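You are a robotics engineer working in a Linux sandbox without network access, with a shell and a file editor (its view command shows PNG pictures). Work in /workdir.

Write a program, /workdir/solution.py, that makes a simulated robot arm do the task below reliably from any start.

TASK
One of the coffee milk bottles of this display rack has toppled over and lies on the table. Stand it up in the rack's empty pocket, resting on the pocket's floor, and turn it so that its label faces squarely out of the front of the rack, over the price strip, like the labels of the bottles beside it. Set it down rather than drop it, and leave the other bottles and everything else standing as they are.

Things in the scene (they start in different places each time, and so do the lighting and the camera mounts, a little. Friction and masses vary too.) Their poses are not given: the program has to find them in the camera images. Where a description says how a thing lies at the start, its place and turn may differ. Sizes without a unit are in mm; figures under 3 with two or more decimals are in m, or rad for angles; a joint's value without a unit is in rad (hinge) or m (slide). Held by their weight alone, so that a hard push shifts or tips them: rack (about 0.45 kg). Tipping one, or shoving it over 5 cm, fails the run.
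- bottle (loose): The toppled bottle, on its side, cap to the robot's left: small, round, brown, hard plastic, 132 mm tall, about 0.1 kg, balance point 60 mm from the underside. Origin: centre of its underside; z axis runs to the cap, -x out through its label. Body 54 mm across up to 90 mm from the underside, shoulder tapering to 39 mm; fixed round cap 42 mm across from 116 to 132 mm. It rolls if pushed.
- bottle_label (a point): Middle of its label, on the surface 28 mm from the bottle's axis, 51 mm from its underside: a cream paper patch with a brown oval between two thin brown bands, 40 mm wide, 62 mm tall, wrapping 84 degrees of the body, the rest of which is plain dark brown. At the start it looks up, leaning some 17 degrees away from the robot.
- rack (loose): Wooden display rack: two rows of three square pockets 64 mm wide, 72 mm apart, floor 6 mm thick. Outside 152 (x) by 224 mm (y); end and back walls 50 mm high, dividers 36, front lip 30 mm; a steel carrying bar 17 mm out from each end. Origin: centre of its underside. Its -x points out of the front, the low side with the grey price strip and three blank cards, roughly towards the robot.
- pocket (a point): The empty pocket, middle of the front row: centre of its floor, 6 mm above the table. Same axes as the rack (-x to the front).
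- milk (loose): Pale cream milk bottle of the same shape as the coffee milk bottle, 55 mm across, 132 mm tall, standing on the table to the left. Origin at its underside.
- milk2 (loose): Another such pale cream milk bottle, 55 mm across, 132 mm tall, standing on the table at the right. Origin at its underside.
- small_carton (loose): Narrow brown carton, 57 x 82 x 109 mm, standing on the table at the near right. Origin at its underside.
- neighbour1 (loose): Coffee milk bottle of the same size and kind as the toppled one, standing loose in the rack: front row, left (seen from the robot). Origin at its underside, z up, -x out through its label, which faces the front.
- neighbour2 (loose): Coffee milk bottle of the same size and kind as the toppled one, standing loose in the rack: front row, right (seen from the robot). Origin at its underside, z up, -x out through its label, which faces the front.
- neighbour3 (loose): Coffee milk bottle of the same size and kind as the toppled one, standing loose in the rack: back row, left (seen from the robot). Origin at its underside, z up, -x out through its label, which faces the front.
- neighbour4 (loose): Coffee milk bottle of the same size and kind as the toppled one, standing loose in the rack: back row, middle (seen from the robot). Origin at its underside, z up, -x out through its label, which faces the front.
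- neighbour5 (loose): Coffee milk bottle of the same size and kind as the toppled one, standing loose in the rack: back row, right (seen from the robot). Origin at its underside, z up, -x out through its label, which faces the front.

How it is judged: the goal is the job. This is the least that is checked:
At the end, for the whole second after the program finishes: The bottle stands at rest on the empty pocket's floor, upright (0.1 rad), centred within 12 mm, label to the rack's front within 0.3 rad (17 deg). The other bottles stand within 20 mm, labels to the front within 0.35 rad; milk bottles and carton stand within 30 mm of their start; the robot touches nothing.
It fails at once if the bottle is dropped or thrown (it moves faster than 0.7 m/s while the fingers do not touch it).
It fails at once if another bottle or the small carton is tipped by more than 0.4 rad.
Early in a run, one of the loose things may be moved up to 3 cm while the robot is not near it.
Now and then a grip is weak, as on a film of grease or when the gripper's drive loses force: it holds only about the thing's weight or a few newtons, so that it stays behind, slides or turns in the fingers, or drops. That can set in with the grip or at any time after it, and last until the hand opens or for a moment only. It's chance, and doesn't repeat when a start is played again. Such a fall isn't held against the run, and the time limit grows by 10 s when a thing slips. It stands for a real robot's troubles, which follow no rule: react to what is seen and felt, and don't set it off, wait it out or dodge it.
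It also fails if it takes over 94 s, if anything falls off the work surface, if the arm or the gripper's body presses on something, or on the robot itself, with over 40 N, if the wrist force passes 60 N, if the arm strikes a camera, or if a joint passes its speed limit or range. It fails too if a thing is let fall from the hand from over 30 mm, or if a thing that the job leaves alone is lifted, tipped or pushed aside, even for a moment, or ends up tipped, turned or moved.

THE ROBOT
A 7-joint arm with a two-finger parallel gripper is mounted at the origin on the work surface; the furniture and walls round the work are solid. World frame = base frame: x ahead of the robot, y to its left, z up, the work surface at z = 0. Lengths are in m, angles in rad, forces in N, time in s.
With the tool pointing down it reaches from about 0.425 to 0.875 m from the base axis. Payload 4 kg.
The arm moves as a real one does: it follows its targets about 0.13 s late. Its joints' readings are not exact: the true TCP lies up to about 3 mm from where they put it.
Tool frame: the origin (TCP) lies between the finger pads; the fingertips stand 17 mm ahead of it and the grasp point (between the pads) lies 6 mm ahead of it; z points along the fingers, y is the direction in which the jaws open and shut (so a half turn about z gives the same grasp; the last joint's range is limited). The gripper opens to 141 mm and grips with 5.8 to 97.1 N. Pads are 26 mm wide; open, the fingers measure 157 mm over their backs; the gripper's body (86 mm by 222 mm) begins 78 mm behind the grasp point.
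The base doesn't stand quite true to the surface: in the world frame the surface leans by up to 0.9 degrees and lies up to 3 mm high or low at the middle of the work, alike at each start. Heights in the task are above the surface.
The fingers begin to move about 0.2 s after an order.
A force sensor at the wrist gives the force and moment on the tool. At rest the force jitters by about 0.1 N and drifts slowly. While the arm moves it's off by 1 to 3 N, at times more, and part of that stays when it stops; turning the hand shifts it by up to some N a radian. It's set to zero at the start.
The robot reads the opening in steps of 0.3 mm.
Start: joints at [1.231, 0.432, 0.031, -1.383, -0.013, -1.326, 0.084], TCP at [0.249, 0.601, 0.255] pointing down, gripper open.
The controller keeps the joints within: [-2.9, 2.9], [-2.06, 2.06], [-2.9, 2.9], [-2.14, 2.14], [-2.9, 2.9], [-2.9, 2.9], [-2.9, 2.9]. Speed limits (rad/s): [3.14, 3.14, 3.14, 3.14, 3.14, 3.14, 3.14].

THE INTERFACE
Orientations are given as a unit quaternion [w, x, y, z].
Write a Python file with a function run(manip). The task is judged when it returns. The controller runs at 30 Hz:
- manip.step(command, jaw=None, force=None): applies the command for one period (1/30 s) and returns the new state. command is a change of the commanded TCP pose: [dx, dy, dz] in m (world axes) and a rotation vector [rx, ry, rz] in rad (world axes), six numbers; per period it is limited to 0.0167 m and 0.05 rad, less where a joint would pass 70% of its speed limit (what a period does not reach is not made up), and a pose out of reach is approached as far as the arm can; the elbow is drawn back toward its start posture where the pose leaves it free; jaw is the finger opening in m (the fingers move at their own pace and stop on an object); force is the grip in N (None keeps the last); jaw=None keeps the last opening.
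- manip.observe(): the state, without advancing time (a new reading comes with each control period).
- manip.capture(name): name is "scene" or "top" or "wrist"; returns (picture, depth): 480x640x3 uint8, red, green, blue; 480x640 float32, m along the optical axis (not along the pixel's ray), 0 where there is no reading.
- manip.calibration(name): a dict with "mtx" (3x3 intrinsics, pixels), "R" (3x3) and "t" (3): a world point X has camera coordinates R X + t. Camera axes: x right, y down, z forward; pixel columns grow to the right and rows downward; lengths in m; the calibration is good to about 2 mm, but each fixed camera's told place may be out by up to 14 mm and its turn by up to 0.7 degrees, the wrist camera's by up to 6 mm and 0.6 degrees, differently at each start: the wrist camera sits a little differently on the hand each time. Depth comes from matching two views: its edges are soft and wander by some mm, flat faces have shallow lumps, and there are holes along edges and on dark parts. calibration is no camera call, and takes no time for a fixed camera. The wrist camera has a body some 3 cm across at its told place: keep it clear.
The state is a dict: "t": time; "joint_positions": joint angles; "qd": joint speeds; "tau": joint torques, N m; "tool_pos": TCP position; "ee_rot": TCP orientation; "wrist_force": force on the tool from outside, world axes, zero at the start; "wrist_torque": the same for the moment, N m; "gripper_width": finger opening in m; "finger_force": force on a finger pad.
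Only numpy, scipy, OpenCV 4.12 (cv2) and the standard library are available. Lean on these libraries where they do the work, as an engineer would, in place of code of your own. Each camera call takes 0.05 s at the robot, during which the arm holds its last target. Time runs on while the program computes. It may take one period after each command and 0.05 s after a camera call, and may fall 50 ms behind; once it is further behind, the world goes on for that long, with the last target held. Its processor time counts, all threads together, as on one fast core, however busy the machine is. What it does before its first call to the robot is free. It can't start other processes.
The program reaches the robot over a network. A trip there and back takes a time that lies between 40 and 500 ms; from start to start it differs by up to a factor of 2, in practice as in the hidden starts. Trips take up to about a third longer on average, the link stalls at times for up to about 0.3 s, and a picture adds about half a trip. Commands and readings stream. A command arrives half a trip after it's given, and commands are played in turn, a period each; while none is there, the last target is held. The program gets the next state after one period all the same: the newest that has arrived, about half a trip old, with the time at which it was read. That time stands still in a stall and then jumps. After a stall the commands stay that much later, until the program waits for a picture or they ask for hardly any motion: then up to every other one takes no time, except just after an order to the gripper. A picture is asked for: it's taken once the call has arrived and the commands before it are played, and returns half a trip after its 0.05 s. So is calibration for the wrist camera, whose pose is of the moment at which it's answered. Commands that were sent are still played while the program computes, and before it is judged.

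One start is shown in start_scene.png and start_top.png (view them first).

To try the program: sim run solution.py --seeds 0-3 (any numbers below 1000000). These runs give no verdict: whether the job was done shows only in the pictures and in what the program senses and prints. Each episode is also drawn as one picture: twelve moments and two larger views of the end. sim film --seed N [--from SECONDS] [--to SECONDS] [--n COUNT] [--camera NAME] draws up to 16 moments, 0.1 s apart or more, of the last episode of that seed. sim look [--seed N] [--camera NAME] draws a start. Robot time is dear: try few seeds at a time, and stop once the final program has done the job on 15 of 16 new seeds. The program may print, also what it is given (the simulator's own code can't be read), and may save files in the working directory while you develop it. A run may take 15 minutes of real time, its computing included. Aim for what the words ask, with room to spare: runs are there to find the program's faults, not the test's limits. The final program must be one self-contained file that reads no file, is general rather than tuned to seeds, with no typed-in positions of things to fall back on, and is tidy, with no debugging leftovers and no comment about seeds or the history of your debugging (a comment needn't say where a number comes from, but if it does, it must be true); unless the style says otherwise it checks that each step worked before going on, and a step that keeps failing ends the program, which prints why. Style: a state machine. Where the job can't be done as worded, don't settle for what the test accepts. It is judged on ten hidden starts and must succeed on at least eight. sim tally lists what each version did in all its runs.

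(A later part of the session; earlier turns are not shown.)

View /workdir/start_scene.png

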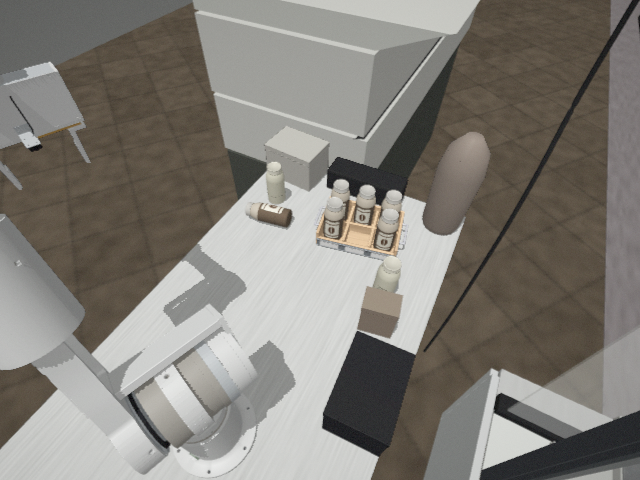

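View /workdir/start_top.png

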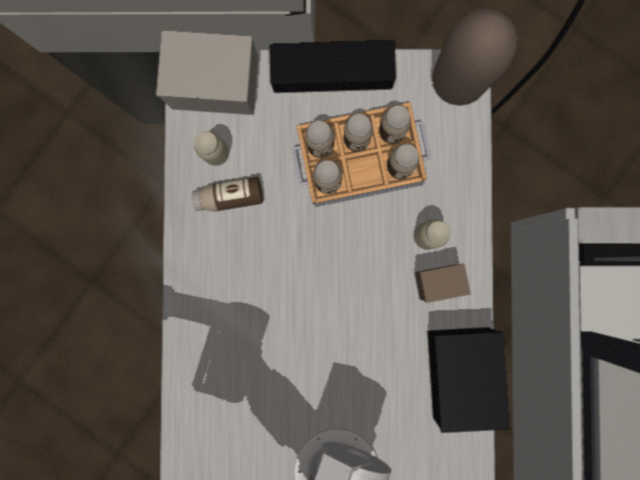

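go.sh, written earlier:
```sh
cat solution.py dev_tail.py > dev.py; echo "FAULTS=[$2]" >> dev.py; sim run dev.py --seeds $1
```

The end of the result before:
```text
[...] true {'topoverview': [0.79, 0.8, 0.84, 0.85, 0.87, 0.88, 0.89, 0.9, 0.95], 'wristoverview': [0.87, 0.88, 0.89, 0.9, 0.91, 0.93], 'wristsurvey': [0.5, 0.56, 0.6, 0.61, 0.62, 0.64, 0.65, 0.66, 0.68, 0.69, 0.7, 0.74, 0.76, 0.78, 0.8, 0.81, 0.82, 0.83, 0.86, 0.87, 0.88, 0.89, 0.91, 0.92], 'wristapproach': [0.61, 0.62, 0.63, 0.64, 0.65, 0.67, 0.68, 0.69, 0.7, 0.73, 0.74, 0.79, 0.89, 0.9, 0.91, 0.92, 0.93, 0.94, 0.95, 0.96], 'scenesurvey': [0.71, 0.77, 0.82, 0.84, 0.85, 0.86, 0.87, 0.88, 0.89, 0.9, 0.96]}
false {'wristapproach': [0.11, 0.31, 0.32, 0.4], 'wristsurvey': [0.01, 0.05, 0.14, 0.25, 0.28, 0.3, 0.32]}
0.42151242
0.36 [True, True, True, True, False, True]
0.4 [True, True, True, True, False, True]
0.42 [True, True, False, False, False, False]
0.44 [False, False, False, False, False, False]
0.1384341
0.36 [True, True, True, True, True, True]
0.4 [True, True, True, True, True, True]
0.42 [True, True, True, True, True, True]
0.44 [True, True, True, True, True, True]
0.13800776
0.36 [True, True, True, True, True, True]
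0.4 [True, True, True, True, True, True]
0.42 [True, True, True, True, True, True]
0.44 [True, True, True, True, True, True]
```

```bash
cd /workdir && grep -n "0.55" solution.py; cat solution.py
```

```bash
cd /workdir && sim tally; cat go.sh; cat dev_tail.py; ls
```

```text
608:    return bottle if enough and supported and share > 0.75 and agreement(view, bottle) > 0.55 else None
689:    CELL, LAYER, ORIGIN, SHAPE = 0.004, 0.005, np.array([-0.1, -0.55]), (300, 330)
"""Stand the toppled coffee milk bottle in the rack's empty pocket, label to the front.

The arm cannot lean its hand far enough towards itself to take the bottle straight from
the table into the pocket, so the job is done in transfers: a slanted grip on the body
stands the bottle on a free spot, and a grip on the cap from above turns it and lowers
it into the pocket. A bottle that cannot be stood up from where it lies is first moved.

Each transfer runs through the same states, and SURVEY picks it from what it sees:

    SURVEY -> PLAN -> APPROACH -> GRASP -> LIFT -> CARRY -> ALIGN -> SET_DOWN -> RELEASE
      ^------------------------------------------------------------------------------'

Poses are 4x4 matrices (or stacks of them) in the table frame: the world frame, levelled
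so that the work surface is z = 0. Units are m, rad, N and s.
"""
from collections import Counter
from dataclasses import dataclass
from enum import Enum, auto
from itertools import permutations, product

import cv2
import numpy as np
from scipy import ndimage, sparse
from scipy.optimize import least_squares
from scipy.sparse.csgraph import dijkstra
from scipy.spatial.transform import Rotation

EX, EY, UP = np.eye(3)

# Bottle: outline as (radius, height), from the middle of the underside to that of the cap.
OUTLINE = np.array([(0, 0), (27, 0), (27, 90), (24, 102), (19.5, 113), (19.5, 116),
                    (21, 116), (21, 132), (0, 132)]) / 1000
BODY_RADIUS, CAP_RADIUS, BOTTLE_HEIGHT = 0.027, 0.021, 0.132

# Rack: boards as (centre x, centre y, half size x, half size y, height).
BOARDS = np.array([(0, 0, 76, 112, 6), (-72, 0, 4, 112, 30), (72, 0, 4, 112, 50),
                   (0, 108, 76, 4, 50), (0, -108, 76, 4, 50), (0, 0, 4, 112, 36),
                   (0, 36, 76, 4, 36), (0, -36, 76, 4, 36)]) / 1000
POCKET = np.array([-0.036, 0.0, 0.006])
NEIGHBOURS = np.array([(-36, 72, 6), (-36, -72, 6), (36, 72, 6), (36, 0, 6), (36, -72, 6)]) / 1000

# Arm.
SHOULDER_HEIGHT, UPPER_ARM, FOREARM, WRIST_OFFSET, HAND_LENGTH = 0.2428, 0.5132, 0.4439, 0.0526, 0.3448
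JOINT_RANGE = np.array([(-0.8, -0.2, -1, -2.10, -2.0, -2.3, -2.8), (1.6, 1.3, 1, -0.5, 2.0, -0.4, 2.8)])
BASE_RADIUS = 0.24
PERIOD = 1 / 30

# Hand, in the tool frame.
GRASP_POINT, FINGERTIP, PAD_REAR, PAD_HALF_WIDTH = 0.006, 0.017, -0.036, 0.013
BODY_BOX = np.array([(-0.031, -0.111, -0.205), (0.029, 0.111, -0.072)])
FITTING = 0.031             # stands out this far from the middle of the body's -x side
FULL_OPENING, WIDE_OPENING, NARROW_OPENING = 0.141, 0.076, 0.060
EMPTY_WIDTH = 0.033         # jaws closed further than this hold no part of the bottle
GRIP_FORCE = 20.0

OFF_TABLE = 0.014           # points higher than this are not the table
HIDDEN = 0.015              # a point this far behind a surface is hidden by it
SURVEY_HEIGHT = 0.38
CAP_GRIP_HEIGHT = 0.126     # grasp point above the bottle's underside
RIM_GAP = 0.035             # over the pocket's floor, the bottle is just clear of the dividers
TABLE_LIFT = 0.015          # gap under the bottle while it is turned over the table
RACK_LIFTS = (0.048, 0.064, 0.160)  # on the way to the pocket: over its lip, the walls or everything
MARGIN = 0.014              # least planned gap between the hand and other things
TOUCH_FORCE, BUMP_FORCE = 2.5, 20.0
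LABEL_TOLERANCE, TILT_TOLERANCE = 0.15, 0.07
MAX_FAILURES, MAX_PLANS = 4, 10


class StepFailed(Exception):
    """A step did not have the expected result."""


class Label(Enum):
    CLEAR = "seen"
    GLIMPSED = "seen at a glancing angle"
    MISSING = "not where it was expected, so taken to be on the far side"
    UNCLEAR = "not to be made out"


# ---------------------------------------------------------------------------- geometry

def pose(rotation=np.eye(3), position=(0, 0, 0)):
    rotation, position = np.asarray(rotation), np.asarray(position)
    out = np.zeros(np.broadcast_shapes(rotation.shape[:-2], position.shape[:-1]) + (4, 4))
    out[..., :3, :3], out[..., :3, 3], out[..., 3, 3] = rotation, position, 1
    return out


def turn(axis, angle):
    """Rotation matrices about a unit axis, one for each angle."""
    angle = np.asarray(angle, float)
    return Rotation.from_rotvec(angle.reshape(-1, 1) * axis).as_matrix().reshape(angle.shape + (3, 3))


def swing(source, target):
    """The smallest rotation that takes one direction to another."""
    return Rotation.align_vectors(target, source)[0].as_matrix()


def shifted(frame, offset):
    return pose(frame[..., :3, :3], frame[..., :3, 3] + offset)


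def transform(frame, points):
    return points @ np.swapaxes(frame[..., :3, :3], -1, -2) + frame[..., None, :3, 3]


def unit(vector):
    return vector / np.linalg.norm(vector)


def wrap(angle):
    return (angle + np.pi) % (2 * np.pi) - np.pi


def yaw_of(frame):
    return np.arctan2(frame[..., 1, 0], frame[..., 0, 0])


def tilt_of(frame):
    return np.arccos(np.clip(frame[2, 2], -1, 1))


def angle_between(a, b):
    trace = np.sum(a[..., :3, :3] * b[..., :3, :3], axis=(-1, -2))
    return np.arccos(np.clip((trace - 1) / 2, -1, 1))


def distance_between(a, b):
    return np.linalg.norm(a[..., :3, 3] - b[..., :3, 3], axis=-1)


def line(start, end, count=12):
    """Poses along the straight way between two poses."""
    share = np.linspace(0, 1, count)[:, None]
    rotvec = Rotation.from_matrix(end[:3, :3] @ start[:3, :3].T).as_rotvec()
    return pose(Rotation.from_rotvec(share * rotvec).as_matrix() @ start[:3, :3],
                start[:3, 3] + share * (end[:3, 3] - start[:3, 3]))


def lowest_point(bottle):
    rise = bottle[..., 2, 2, None]
    reach = OUTLINE[:, 1] * rise - OUTLINE[:, 0] * np.sqrt(np.clip(1 - rise ** 2, 0, 1))
    return bottle[..., 2, 3] + reach.min(axis=-1)


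def at_height(bottle, gap):
    """The bottle moved up or down until its lowest point is at the given height."""
    return shifted(bottle, np.asarray(gap - lowest_point(bottle))[..., None] * UP)


def centre_of(bottle):
    return bottle[..., :3, 3] + bottle[..., :3, 2] * BOTTLE_HEIGHT / 2


def pointed(bottle, axis):
    """The bottle swung about its centre until its cap points along the axis."""
    return pose(swing(bottle[:3, 2], axis) @ bottle[:3, :3], centre_of(bottle) - axis * BOTTLE_HEIGHT / 2)


def cap_of(bottle):
    return bottle[:3, 3] + bottle[:3, 2] * BOTTLE_HEIGHT


def settled(bottle):
    """A free bottle cannot stand slightly tilted: put it upright under its cap, the part best seen."""
    return pose(pointed(bottle, UP)[:3, :3], cap_of(bottle) - BOTTLE_HEIGHT * UP) if tilt_of(bottle) < 0.1 else bottle


def is_standing(bottle):
    return tilt_of(bottle) < 0.6


def pocket_of(rack):
    return rack @ pose(position=POCKET)


# --------------------------------------------------------------------------- arm model

def joints_for(tools):
    """Joint angles for a stack of tool poses, with the elbow straight up (third joint at 0)."""
    wrist = tools[:, :3, 3] - HAND_LENGTH * tools[:, :3, 2] - SHOULDER_HEIGHT * UP
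    flange = Rotation.from_matrix(tools[:, :3, :3] @ turn(UP, np.pi))
    wrist_axis = np.zeros(3)
    for _ in range(4):
        x, y, z = (wrist + WRIST_OFFSET * wrist_axis).T
        cosine = (x * x + y * y + z * z - UPPER_ARM ** 2 - FOREARM ** 2) / (2 * UPPER_ARM * FOREARM)
        bend = np.arccos(np.clip(cosine, -1, 1))
        base = np.arctan2(y, x)
        lean = np.arctan2(np.hypot(x, y), z) - np.arctan2(FOREARM * np.sin(bend),
                                                         UPPER_ARM + FOREARM * np.cos(bend))
        forearm = Rotation.from_euler("ZY", np.c_[base, lean + bend])
        roll, pitch, spin = (forearm.inv() * flange).as_euler("ZYZ").T
        wrist_axis = forearm.apply(np.c_[-np.sin(roll), np.cos(roll), 0 * roll])
    return np.c_[base, lean, 0 * base, -bend, roll, -pitch, spin]


def tools_for(joints):
    """The inverse of joints_for."""
    q = joints.T
    upper = turn(UP, q[0]) @ turn(EY, q[1])
    fore = upper @ turn(EY, -q[3]) @ turn(UP, q[4])
    hand = fore @ turn(EY, -q[5]) @ turn(UP, q[6] + np.pi)
    return pose(hand, SHOULDER_HEIGHT * UP + UPPER_ARM * upper[..., 2] + FOREARM * fore[..., 2]
                - WRIST_OFFSET * fore[..., 1] + HAND_LENGTH * hand[..., 2])


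def reachable(tools, slack=0.0):
    """Which poses keep the joints clear of their limits and the arm clear of singularities."""
    joints = joints_for(tools)
    return np.all((joints > JOINT_RANGE[0] - slack) & (joints < JOINT_RANGE[1] + slack), axis=1)


def followable(path):
    return reachable(path).all() and np.abs(np.diff(joints_for(path), axis=0)).max() < 1.0


def box_surface(low, high, spacing=0.02):
    axes = [np.linspace(a, b, int(np.ceil((b - a) / spacing)) + 1) for a, b in zip(low, high)]
    grid = np.stack(np.meshgrid(*axes), axis=-1).reshape(-1, 3)
    return grid[(np.isclose(grid, low) | np.isclose(grid, high)).any(axis=1)]


def finger_boxes(opening):
    left = np.array([(-PAD_HALF_WIDTH, opening / 2, BODY_BOX[1, 2]), (PAD_HALF_WIDTH, opening / 2 + 0.010, FINGERTIP)])
    return [left, np.sort(left * (1, -1, 1), axis=0)]


def hand_shape(opening, camera):
    """Balls (x, y, z, radius) in the tool frame that outline the hand, its camera and the wrist."""
    body = box_surface(*BODY_BOX)
    body[:, 0] -= (body[:, 0] < 0) * np.interp(np.abs(body[:, 1]), (0.03, 0.111), (FITTING, 0))
    points = np.vstack([body] + [box_surface(*box) for box in finger_boxes(opening)])
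    balls = [(*camera, 0.025), (0, 0, -0.23, 0.04), (0, 0, -0.28, 0.04), (0, 0, -HAND_LENGTH, 0.115)]
    return np.vstack([np.c_[points, np.zeros(len(points))], balls])


# ------------------------------------------------------------------------------- robot

class Robot:
    """Streams motions to the arm and reads its sensors, in the table frame."""

    def __init__(self, manip):
        self.manip = manip
        self.table = np.eye(4)      # the table frame in the world frame
        self.state = manip.observe()
        self.target = self._world_tool()
        self.optics, camera = self._told_camera("wrist")
        self.mount = np.linalg.inv(self.target) @ camera
        self.holding = False

    def _world_tool(self):
        rotation = Rotation.from_quat(self.state["ee_rot"], scalar_first=True)
        return pose(rotation.as_matrix(), self.state["tool_pos"])

    def _told_camera(self, name):
        told = self.manip.calibration(name)
        return told["mtx"], np.linalg.inv(pose(told["R"], told["t"]))

    @property
    def tool(self):
        return np.linalg.inv(self.table) @ self._world_tool()

    @property
    def goal(self):
        """The pose last commanded, which the measured one trails."""
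        return np.linalg.inv(self.table) @ self.target

    @property
    def width(self):
        return self.state["gripper_width"]

    @property
    def force(self):
        return np.array(self.state["wrist_force"])

    def step_to(self, tool, **gripper):
        target = self.table @ tool
        rotvec = Rotation.from_matrix(target[:3, :3] @ self.target[:3, :3].T).as_rotvec()
        self.state = self.manip.step(np.r_[target[:3, 3] - self.target[:3, 3], rotvec], **gripper)
        self.target = target

    def wait(self, seconds):
        for _ in range(round(seconds / PERIOD)):
            self.state = self.manip.step(np.zeros(6))

    def catch_up(self):
        """Return once the arm has played all commands and come to rest."""
        self.wait(0.25)
        self.manip.calibration("wrist")     # answered only after the commands before it
        self.state = self.manip.observe()

    def jaws(self, opening):
        self.step_to(self.goal, jaw=opening, force=GRIP_FORCE)

    def follow(self, path, speed=0.35, spin=1.2, ramp=0.4):
        """Run smoothly through the poses; stop on a bump or if the bottle leaves the fingers."""
        path = np.concatenate([self.goal[None], path])
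        times = np.maximum.reduce([distance_between(path[1:], path[:-1]) / speed,
                                   angle_between(path[1:], path[:-1]) / spin,
                                   np.abs(wrap(np.diff(joints_for(path), axis=0))).max(axis=1) / 1.6])
        times = np.r_[0, np.cumsum(times + 1e-6)]
        pad = round(ramp / PERIOD / 2)
        ticks = PERIOD * np.arange(-pad, np.ceil(times[-1] / PERIOD) + pad + 1)
        samples = np.stack([np.interp(ticks, times, entry) for entry in path.reshape(-1, 16).T], axis=1)
        window = np.hanning(2 * pad + 3)[1:-1]
        samples = ndimage.convolve1d(samples, window / window.sum(), axis=0, mode="nearest").reshape(-1, 4, 4)
        rest = self.force
        for tool in pose(Rotation.from_matrix(samples[:, :3, :3]).as_matrix(), samples[:, :3, 3]):
            self.step_to(tool)
            if np.linalg.norm(self.force - rest) > BUMP_FORCE:
                self._back_off()
                raise StepFailed("the hand bumped into something")
            if self.holding and self.width < EMPTY_WIDTH:
                raise StepFailed("the bottle slipped out of the fingers")

    def move(self, tool, **pace):
        self.follow(line(self.goal, tool), **pace)

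    def _back_off(self):
        """Take the target back to where the arm was when the force was read."""
        count = 2 + int(max(distance_between(self.goal, self.tool) / 0.012,
                            angle_between(self.goal, self.tool) / 0.04))
        for tool in line(self.goal, self.tool, count)[1:]:
            self.step_to(tool)
        self.catch_up()

    def touch_down(self, gap):
        """Lower the bottle by about the gap, the last part slowly; tell whether it met something."""
        rest = self.force[2]
        start = self.goal
        depth = 0.0
        while depth < gap + 0.006:
            left = gap - 0.001 - depth
            depth += PERIOD * np.clip(min(3 * left, 0.004 + 8 * depth), 0.005, 0.017)
            self.step_to(shifted(start, -depth * UP))
            if self.force[2] - rest > TOUCH_FORCE:
                self._back_off()
                return True
            if self.width < EMPTY_WIDTH:
                raise StepFailed("the bottle slipped out of the fingers")
        return False

    def close(self):
        self.jaws(0.0)
        self.wait(0.3)
        widths = []
        for _ in range(75):
            self.wait(PERIOD)
            widths.append(self.width)
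            pressing = self.state["finger_force"] > 0.7 * GRIP_FORCE
            if self.width < EMPTY_WIDTH or (pressing and len(widths) > 4 and np.ptp(widths[-5:]) < 0.0005):
                break
        self.holding = self.width > EMPTY_WIDTH

    def open(self, opening):
        self.holding = False
        self.jaws(opening)
        for _ in range(75):
            self.wait(PERIOD)
            if abs(self.width - opening) < 0.004:
                return
        raise StepFailed("the jaws did not open")
< truncated lines 366-1067 >
...ew, self.rack, self.others, [pointed(self.bottle, UP)], firmness=0.1)
        return Label.UNCLEAR if bottle is None else self.update_label(view, bottle)

    def find_with_fixed_cameras(self):
        for name in ("top", "scene"):
            bottle = find_bottle(self.view_from_fixed(name), self.rack, self.others)
            if bottle is not None:
                return bottle
        return None

    def survey_pose(self):
        """Hand high and pointing down, the bottle between the fingers and the rack in view."""
        place = centre_of(self.bottle)[:2]
        place = place + np.clip(self.rack[:2, 3] - (0.03, 0) - place, -0.11, 0.11)
        place *= max(1.0, 0.42 / np.linalg.norm(place))
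        return pose(turn(EX, np.pi), np.r_[place, SURVEY_HEIGHT])

    def look_from_above(self):
        self.robot.jaws(FULL_OPENING)
        self.robot.follow(self.planner.transit(self.robot.goal, self.survey_pose(), FULL_OPENING))
        view = self.robot.look()
        self.update_rack_and_others(view)
        return view, find_bottle(view, self.rack, self.others)

    def look_at_held(self):
        """Measure how the bottle sits in the hand, and return the view."""
        view = self.robot.look()
        if self.robot.width < EMPTY_WIDTH:
            raise StepFailed("the bottle slipped out of the fingers")
        tool = self.robot.tool
        pivot = pose(position=GRASP_POINT * UP)
        guesses = [tool @ pivot @ pose(turn(EY, angle)) @ np.linalg.inv(pivot) @ self.held
                   for angle in (0, 0.5, -0.5, 1.0, -1.0, 1.5, -1.5)]
        bottle = track_bottle(view, self.rack, self.others, guesses, firmness=0.01 if self.transfer.to_pocket else 0.0)
        if bottle is None:
            between = np.abs(transform(np.linalg.inv(tool), view.points)) < (0.03, self.robot.width / 2, 0.04)
            if np.count_nonzero(between.all(axis=1)) < 50:
                self.robot.holding = False
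                raise StepFailed("there is nothing between the fingers")
            raise StepFailed("the bottle cannot be made out in the hand")
        self.bottle = guesses[0]
        self.adopt(bottle, view)
        self.held = np.linalg.inv(tool) @ self.bottle
        return view

    def over_pocket(self):
        return is_standing(self.bottle) and np.linalg.norm((self.bottle - pocket_of(self.rack))[:2, 3]) < 0.04

    def rest_in_pocket(self, view):
        """The bottle's place in the pocket, from the picture that also shows the bottle."""
        rack = fit_rack(view, self.rack)
        if rack is None or distance_between(rack, self.rack) > 0.015:
            raise StepFailed("the rack cannot be made out under the bottle")
        self.rack = rack
        off = wrap(yaw_of(self.bottle) - yaw_of(rack))
        return pocket_of(rack) @ pose(turn(UP, off if abs(off) > 0.3 else 0.0))     # a big turn takes a new grip

    def rest_on_table(self, view, rather_flat):
        """The nearest pose, upright or flat, in which the hand can leave the bottle on the table."""
        floor = view.floor_near(centre_of(self.bottle))
        axes = [UP, unit(self.bottle[:3, 2] * (1, 1, 0) + 1e-6 * EX)]
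        if tilt_of(self.bottle) > (0.3 if rather_flat else 1.1):
            axes.reverse()
        for axis in axes:
            way = line(self.bottle, pointed(self.bottle, axis), 6)[1:]
            tools = at_height(way, max(floor, 0.0) + 0.003) @ np.linalg.inv(self.held)
            if (self.planner.hand_fits(tools, NARROW_OPENING, MARGIN / 3, slack=0.05).all()
                    and self.planner.world.clearance(at_height(way, 0.008), BOTTLE_BALLS).min() > -0.004):
                return at_height(way[-1], floor)
        raise StepFailed("the bottle cannot be set down as it sits in the fingers")

    def calibrate(self, view, top_normal):
        """Correct the wrist camera's mount by the finger pads, level the table frame, and return the view anew."""
        robot = self.robot
        robot.mount = shifted(robot.mount, -mount_error(view, robot.tool, robot.width))
        normal, middle = robot.wrist_view(view.picture, view.depth).table_plane()
        rotation = swing(UP, unit(3 * normal + top_normal))
        robot.table = robot.table @ pose(rotation, middle - rotation @ (middle * (1, 1, 0)))
        return robot.wrist_view(view.picture, view.depth)

    def start_map(self, top, view):
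        """Shift what the top camera saw to agree with the wrist camera's view, and begin the map with it."""
        pairs = (find_caps(view)[:, None] - self.others).reshape(-1, 2)
        pairs = pairs[np.linalg.norm(pairs, axis=1) < 0.035]
        offset = np.r_[np.median(pairs, axis=0) if len(pairs) else (0, 0), 0]
        points = top.points + offset
        self.rack, self.bottle = shifted(self.rack, offset), shifted(self.bottle, offset)
        self.others += offset[:2]
        self.table_points = max(clusters(points[np.abs(points[:, 2]) < 0.005]), key=len)
        self.obstacles = self.without_bottle(points[points[:, 2] > OFF_TABLE], 0.02)

    def withdraw(self):
        """Straight up, until the fingers are above the bottles."""
        goal = self.robot.goal
        self.robot.move(shifted(goal, max(0.0, 0.21 - goal[2, 3]) * UP), speed=0.2, ramp=0.3)

    # ---- states

    def overview(self):
        """Find the table, the rack and the bottles from above, first roughly and then with the wrist camera."""
        robot = self.robot
        top = robot.look("top")
        top_normal = top.table_plane()[0]
        caps = find_caps(top.levelled())
        self.rack = rack_from_caps(caps)
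        if self.rack is None:
            raise StepFailed("the rack is not to be seen")
        self.others = transform(self.rack, NEIGHBOURS)[:, :2]
        self.leave_alone(caps)
        self.bottle = find_bottle(top, self.rack, self.others, toppled=True)
        if self.bottle is None:
            self.bottle = find_bottle(self.view_from_fixed("scene"), self.rack, self.others, toppled=True)
        if self.bottle is None:
            raise StepFailed("the toppled bottle is not to be seen")

        robot.follow(tools_for(np.linspace(*joints_for(np.array([robot.goal, self.survey_pose()])), 30)))
        view = self.calibrate(robot.look(), top_normal)
        self.start_map(top, view)
        self.update_rack_and_others(view)
        self.leave_alone(find_caps(view))
        bottle = find_bottle(view, self.rack, self.others, toppled=True)
        if bottle is not None:
            self.adopt(bottle, view)
        self.update_map(view)
        return State.SURVEY if bottle is None else State.PLAN

    def survey(self):
        """Find the bottle, wherever it is now, and see whether the job is done."""
        view, bottle = self.look_from_above()
        if bottle is None:
            bottle = self.find_with_fixed_cameras()
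            if bottle is None:
                self.robot.follow(self.planner.transit(self.robot.goal, self.home, FULL_OPENING))
                bottle = self.find_with_fixed_cameras()
            if bottle is not None:
                self.bottle = with_label_of(bottle, self.bottle)
                view, bottle = self.look_from_above()
        if bottle is None:
            raise StepFailed("the bottle is not to be seen")
        bottle = settled(bottle)
        self.adopt(bottle, view)
        pocket = pocket_of(self.rack)
        if is_standing(bottle) and distance_between(bottle, pocket) < 0.015:
            sighting = self.read_label_from_the_side()
            off = wrap(yaw_of(self.bottle) - yaw_of(pocket))
            self.report(f"In the pocket: {1000 * distance_between(bottle, pocket):.1f} mm off centre, "
                        f"label {np.degrees(off):.1f} deg off ({sighting.value})")
            on_floor = abs(bottle[2, 3] - pocket[2, 3]) < 0.005 and tilt_of(bottle) < TILT_TOLERANCE
            if on_floor and self.label_known and abs(off) < LABEL_TOLERANCE:
                return State.DONE
        elif is_standing(bottle) and not self.label_known:
            self.read_label_from_the_side()
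        self.update_map(view)
        return State.PLAN

    def plan(self):
        """Choose the next transfer."""
        self.plans += 1
        if self.plans > MAX_PLANS:
            raise StepFailed(f"the bottle is not in its place after {MAX_PLANS} tries")
        planner, bottle = self.planner, self.bottle
        if is_standing(bottle):
            aim, self.transfer = "put it in the pocket", planner.into_pocket(bottle, self.rack, self.robot.goal)
        else:
            aim, self.transfer = "stand it up", planner.stand_up(bottle, self.rack)
            if self.transfer is None:
                aim, self.transfer = "lay it in the open", planner.lay_in_the_open(bottle, self.rack)
        if self.transfer is None:
            raise StepFailed(f"there is no free way to {aim}")
        self.report(f"Bottle at {np.round(centre_of(bottle), 3)}: going to {aim}")
        return State.APPROACH

    def approach(self):
        """Look at the bottle from close by, and check that the plan still holds."""
        robot, transfer = self.robot, self.transfer
        lookout = self.planner.lookout(self.bottle @ transfer.grip, transfer.opening)
        robot.jaws(transfer.opening)
        robot.follow(self.planner.transit(robot.goal, lookout, transfer.opening))
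        view = robot.look()
        self.update_rack_and_others(view)
        planned = self.bottle
        bottle = track_bottle(view, self.rack, self.others, [planned], firmness=0.01 * transfer.to_pocket)
        if bottle is None:
            bottle = find_bottle(view, self.rack, self.others)
        if bottle is None:
            raise StepFailed("the bottle is no longer where it was")
        bottle = with_label_of(settled(bottle), planned)
        grasp = bottle @ transfer.grip
        self.adopt(bottle, view)
        self.update_map(view)
        moved = distance_between(bottle, planned) > 0.012 or angle_between(bottle, planned) > 0.15
        if moved or self.planner.hand_room(grasp[None], transfer.opening)[0] < MARGIN / 2:
            self.report("Things have shifted")
            return State.PLAN
        transfer.way = transfer.way @ np.linalg.inv(bottle) @ self.bottle
        transfer.grip = np.linalg.inv(self.bottle) @ grasp
        return State.GRASP

    def grasp(self):
        """Close the jaws on the bottle, and check their width and force."""
        robot, transfer = self.robot, self.transfer
        path = self.planner.approach(robot.goal, self.bottle @ transfer.grip, transfer.opening)
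        robot.follow(path, speed=0.14, ramp=0.5)
        robot.close()
        if abs(robot.width - transfer.width) > 0.005:
            robot.open(transfer.opening)
            raise StepFailed(f"the jaws closed to {1000 * robot.width:.0f} mm")
        if robot.state["finger_force"] < 0.5 * GRIP_FORCE:
            robot.open(transfer.opening)
            raise StepFailed("the grip has too little force")
        self.held = np.linalg.inv(robot.tool) @ self.bottle
        return State.LIFT

    def lift(self):
        """Raise the bottle a little and see that it comes along."""
        robot = self.robot
        robot.move(shifted(robot.goal, TABLE_LIFT * UP), speed=0.06)
        held = self.held
        self.look_at_held()
        expected = robot.tool @ held
        lag = centre_of(expected)[2] - centre_of(self.bottle)[2]
        turned = angle_between(with_label_of(self.bottle, expected), expected)
        if lag > 0.007 or turned > 0.12:
            raise StepFailed(f"the bottle slid {1000 * lag:.0f} mm and turned {np.degrees(turned):.0f} deg in the hand")
        return State.CARRY

    def carry(self):
        """Take the bottle along the planned way, watching that it stays in the jaws."""
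        way = self.transfer.way @ np.linalg.inv(self.held)
        self.robot.follow(way, speed=0.15 if self.transfer.to_pocket else 0.2, spin=1.1)
        return State.ALIGN

    def align(self):
        """Bring the bottle, as it really sits in the hand, squarely over its place.

        The joints have play that can swallow a small move, so over the pocket each one is checked.
        """
        for attempt in range(6):
            view = self.look_at_held()
            over_pocket = self.over_pocket()
            rest = self.rest_in_pocket(view) if over_pocket else self.rest_on_table(view, rather_flat=attempt > 2)
            gap = lowest_point(self.bottle) - lowest_point(rest)
            turned = angle_between(rest, self.bottle)
            aside = np.linalg.norm((rest - self.bottle)[:2, 3]) if over_pocket else 0.0
            inside = gap < RIM_GAP - 0.012 and aside < 0.007
            centred = inside or aside < 0.002 + 0.0003 * attempt
            if over_pocket and centred and gap < RIM_GAP + 0.004 and turned < TILT_TOLERANCE:
                self.gap = gap
                return State.SET_DOWN
            self.gap = RIM_GAP if over_pocket and not inside else max(gap, 0.004 * (turned > TILT_TOLERANCE))
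            way = line(self.bottle, rest)
            way = at_height(way, lowest_point(rest) + np.linspace(gap, self.gap, len(way)))
            self.robot.follow(way @ np.linalg.inv(self.held), speed=0.05, spin=0.6, ramp=0.25)
            if not over_pocket and turned < TILT_TOLERANCE:
                return State.SET_DOWN
        raise StepFailed("the bottle keeps shifting in the fingers")

    def set_down(self):
        """Lower the bottle until it is felt to land; if that is not felt where it should be, look."""
        robot = self.robot
        start = robot.goal
        touched = robot.touch_down(self.gap)
        short = self.gap - (start[2, 3] - robot.goal[2, 3])
        if not touched or short > 0.005:
            view = self.look_at_held()
            floor = pocket_of(self.rack)[2, 3] if self.over_pocket() else view.floor_near(centre_of(self.bottle))
            if lowest_point(self.bottle) > floor + 0.005 or 0.2 < tilt_of(self.bottle) < np.pi / 2 - 0.2:
                if touched:
                    robot.move(start, speed=0.06)
                raise StepFailed("the bottle did not come to rest on its place")
        self.bottle = robot.tool @ self.held
        return State.RELEASE

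    def release(self):
        """Let go and get clear."""
        self.held = None
        self.robot.open(self.robot.width + 0.018)
        self.withdraw()
        return State.SURVEY if is_standing(self.bottle) else State.PLAN

    def recover(self):
        """Set down whatever is still held; otherwise get clear and look again."""
        robot = self.robot
        if robot.holding and robot.width > EMPTY_WIDTH:
            return State.ALIGN
        if self.held is not None:       # lost on the way: look for it where the hand is
            self.bottle = robot.tool @ self.held
            self.held, self.label_known, robot.holding = None, False, False
        self.withdraw()
        return State.SURVEY


def run(manip):
    Job(manip).run()
```

```text
versions 1-1: 1 runs
version 2, probe2.py: 6 runs, on seeds 1-6; peak wrist force 2 N, highest fall 0 mm, largest shift of a thing to be left alone 2 mm
version 3, dev.py: 1 runs, on seeds 2; peak wrist force 13 N, highest fall 0 mm, largest shift of a thing to be left alone 2 mm
version 4, dev.py: 3 runs, on seeds 18,25-26; peak wrist force 19 N, highest fall 0 mm, largest shift of a thing to be left alone 2 mm
version 5, dev.py: 2 runs, on seeds 25-26; peak wrist force 15 N, highest fall 0 mm, largest shift of a thing to be left alone 2 mm
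version 6, dev.py: 4 runs, on seeds 0-1,20,26; peak wrist force 21 N, highest fall 0 mm, largest shift of a thing to be left alone 2 mm
version 7, dev.py: 6 runs, on seeds 0,100-104; peak wrist force 16 N, highest fall 0 mm, largest shift of a thing to be left alone 480 mm
version 8, dev.py: 1 runs, on seeds 101; peak wrist force 11 N, highest fall 0 mm, largest shift of a thing to be left alone 0 mm
version 9, dev.py: 1 runs, on seeds 105; peak wrist force 4 N, highest fall 4 mm, largest shift of a thing to be left alone 0 mm
version 10, dev.py: 1 runs, on seeds 106; peak wrist force 17 N, highest fall 9 mm, largest shift of a thing to be left alone 2 mm
version 11, dev.py: 1 runs, on seeds 105; peak wrist force 15 N, highest fall 3 mm, largest shift of a thing to be left alone 0 mm
version 12, dev.py: 1 runs, on seeds 107; peak wrist force 13 N, highest fall 34 mm, largest shift of a thing to be left alone 0 mm
version 13, dev.py: 1 runs, on seeds 108; peak wrist force 15 N, highest fall 10 mm, largest shift of a thing to be left alone 2 mm
The program as it stands hasn't run.
cat solution.py dev_tail.py > dev.py; echo "FAULTS=[$2]" >> dev.py; sim run dev.py --seeds $1

# ---- development wrapper
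import pickle, traceback, time as _t
def run(manip):
    rec={'calls':[], 'looks':[], 'steps':[]}
    class P:
        def __getattr__(s,n): return getattr(manip,n)
        def step(s,c,**k):
            if manip.observe()['t']>92.5 and not saved: save()
            if cur[0]!=inj['state']: inj.update(state=cur[0],n=0); inj['count'][cur[0]]+=1
            inj['n']+=1
            for name,nth,step,jaw in FAULTS:
                if (name,nth,step)==(cur[0],inj['count'][name],inj['n']): k=dict(k,jaw=jaw); print('INJECT',name,jaw,round(manip.observe()['t'],1))
            st=manip.step(c,**k); rec['steps'].append((cur[0],np.array(c),k,st)); return st
        def capture(s,n):
            r=manip.capture(n); last[:]=[n,r[0],r[1].astype(np.float32)]; return r
    inj=dict(state='',n=0,count=Counter())
    cur=['']; last=[]; saved=[]
    def save():
        saved.append(1); out=dict(rec,looks=[dict({k:x for k,x in l.items() if k!='view'},camera=l['view'].camera,optics=l['view'].optics) for l in rec['looks']])
        tag=int(rec['looks'][0]['im'].sum())%100000; print('tag',tag); pickle.dump(out,open(f'data/run_{tag}.pkl','wb'))
    job=Job(P())
    look=job.robot.look
    def look2(name='wrist'):
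        v=look(name); rec['looks'].append(dict(state=cur[0],name=name,im=last[1],depth=last[2],view=v,tool=job.robot.tool,width=job.robot.width,t=job.robot.state['t'])); return v
    job.robot.look=look2
    wv=job.robot.wrist_view
    def wv2(p,d):
        v=wv(p,d)
        if rec['looks'] and rec['looks'][-1]['im'] is p: rec['looks'][-1].update(view=v,tool=job.robot.tool)
        return v
    job.robot.wrist_view=wv2
    def wrapstate(n):
        f=getattr(job,n)
        def g():
            cur[0]=n; k=len(rec['looks'])
            try: return f()
            finally:
                for l in rec['looks'][k:]: l.update(rack=job.rack,bottle=job.bottle,others=None if job.others is None else job.others.copy(),held=job.held)
                r=job.robot; line_.append(f"{n}:{r.state['t']:.1f}")
                rec['calls'].append((n,r.state['t'],r.tool,job.bottle,job.rack,job.held,job.gap,r.width,r.state['finger_force'],r.state['joint_positions']))
        setattr(job,n,g)
    line_=[]
    for s in State:
        if s is not State.DONE: wrapstate(s.name.lower())
    try: job.run()
    except Exception: print(traceback.format_exc())
    print(' '.join(line_))
    ff=[(n,s['finger_force']) for n,c,k,s in rec['steps'] if n in('lift','carry','align','set_down')]
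    print('min grip force',min(ff,key=lambda x:x[1]) if ff else None)
    H=[c for c in rec['calls'] if c[0] in('lift','align')]
    print('held change lift->align mm',[np.round((b[5]-a[5])[:3,3]*1e3,1).tolist() for a,b in zip(H,H[1:]) if (a[0],b[0])==('lift','align') and a[5] is not None and b[5] is not None])
    save()
a1.py
a2.py
a3.py
a4.py
a5.py
a6.py
a7.py
data
dev.py
dev_tail.py
ed.py
fp.py
go.sh
lab.py
lab2.py
looks.txt
m.png
m2.png
pics
probe.py
probe2.py
replay.py
sd.py
show.py
solution.py
start_scene.png
start_top.png
t1.py
t2.py
t3.py
t4.py
t4b.py
viz.py
```

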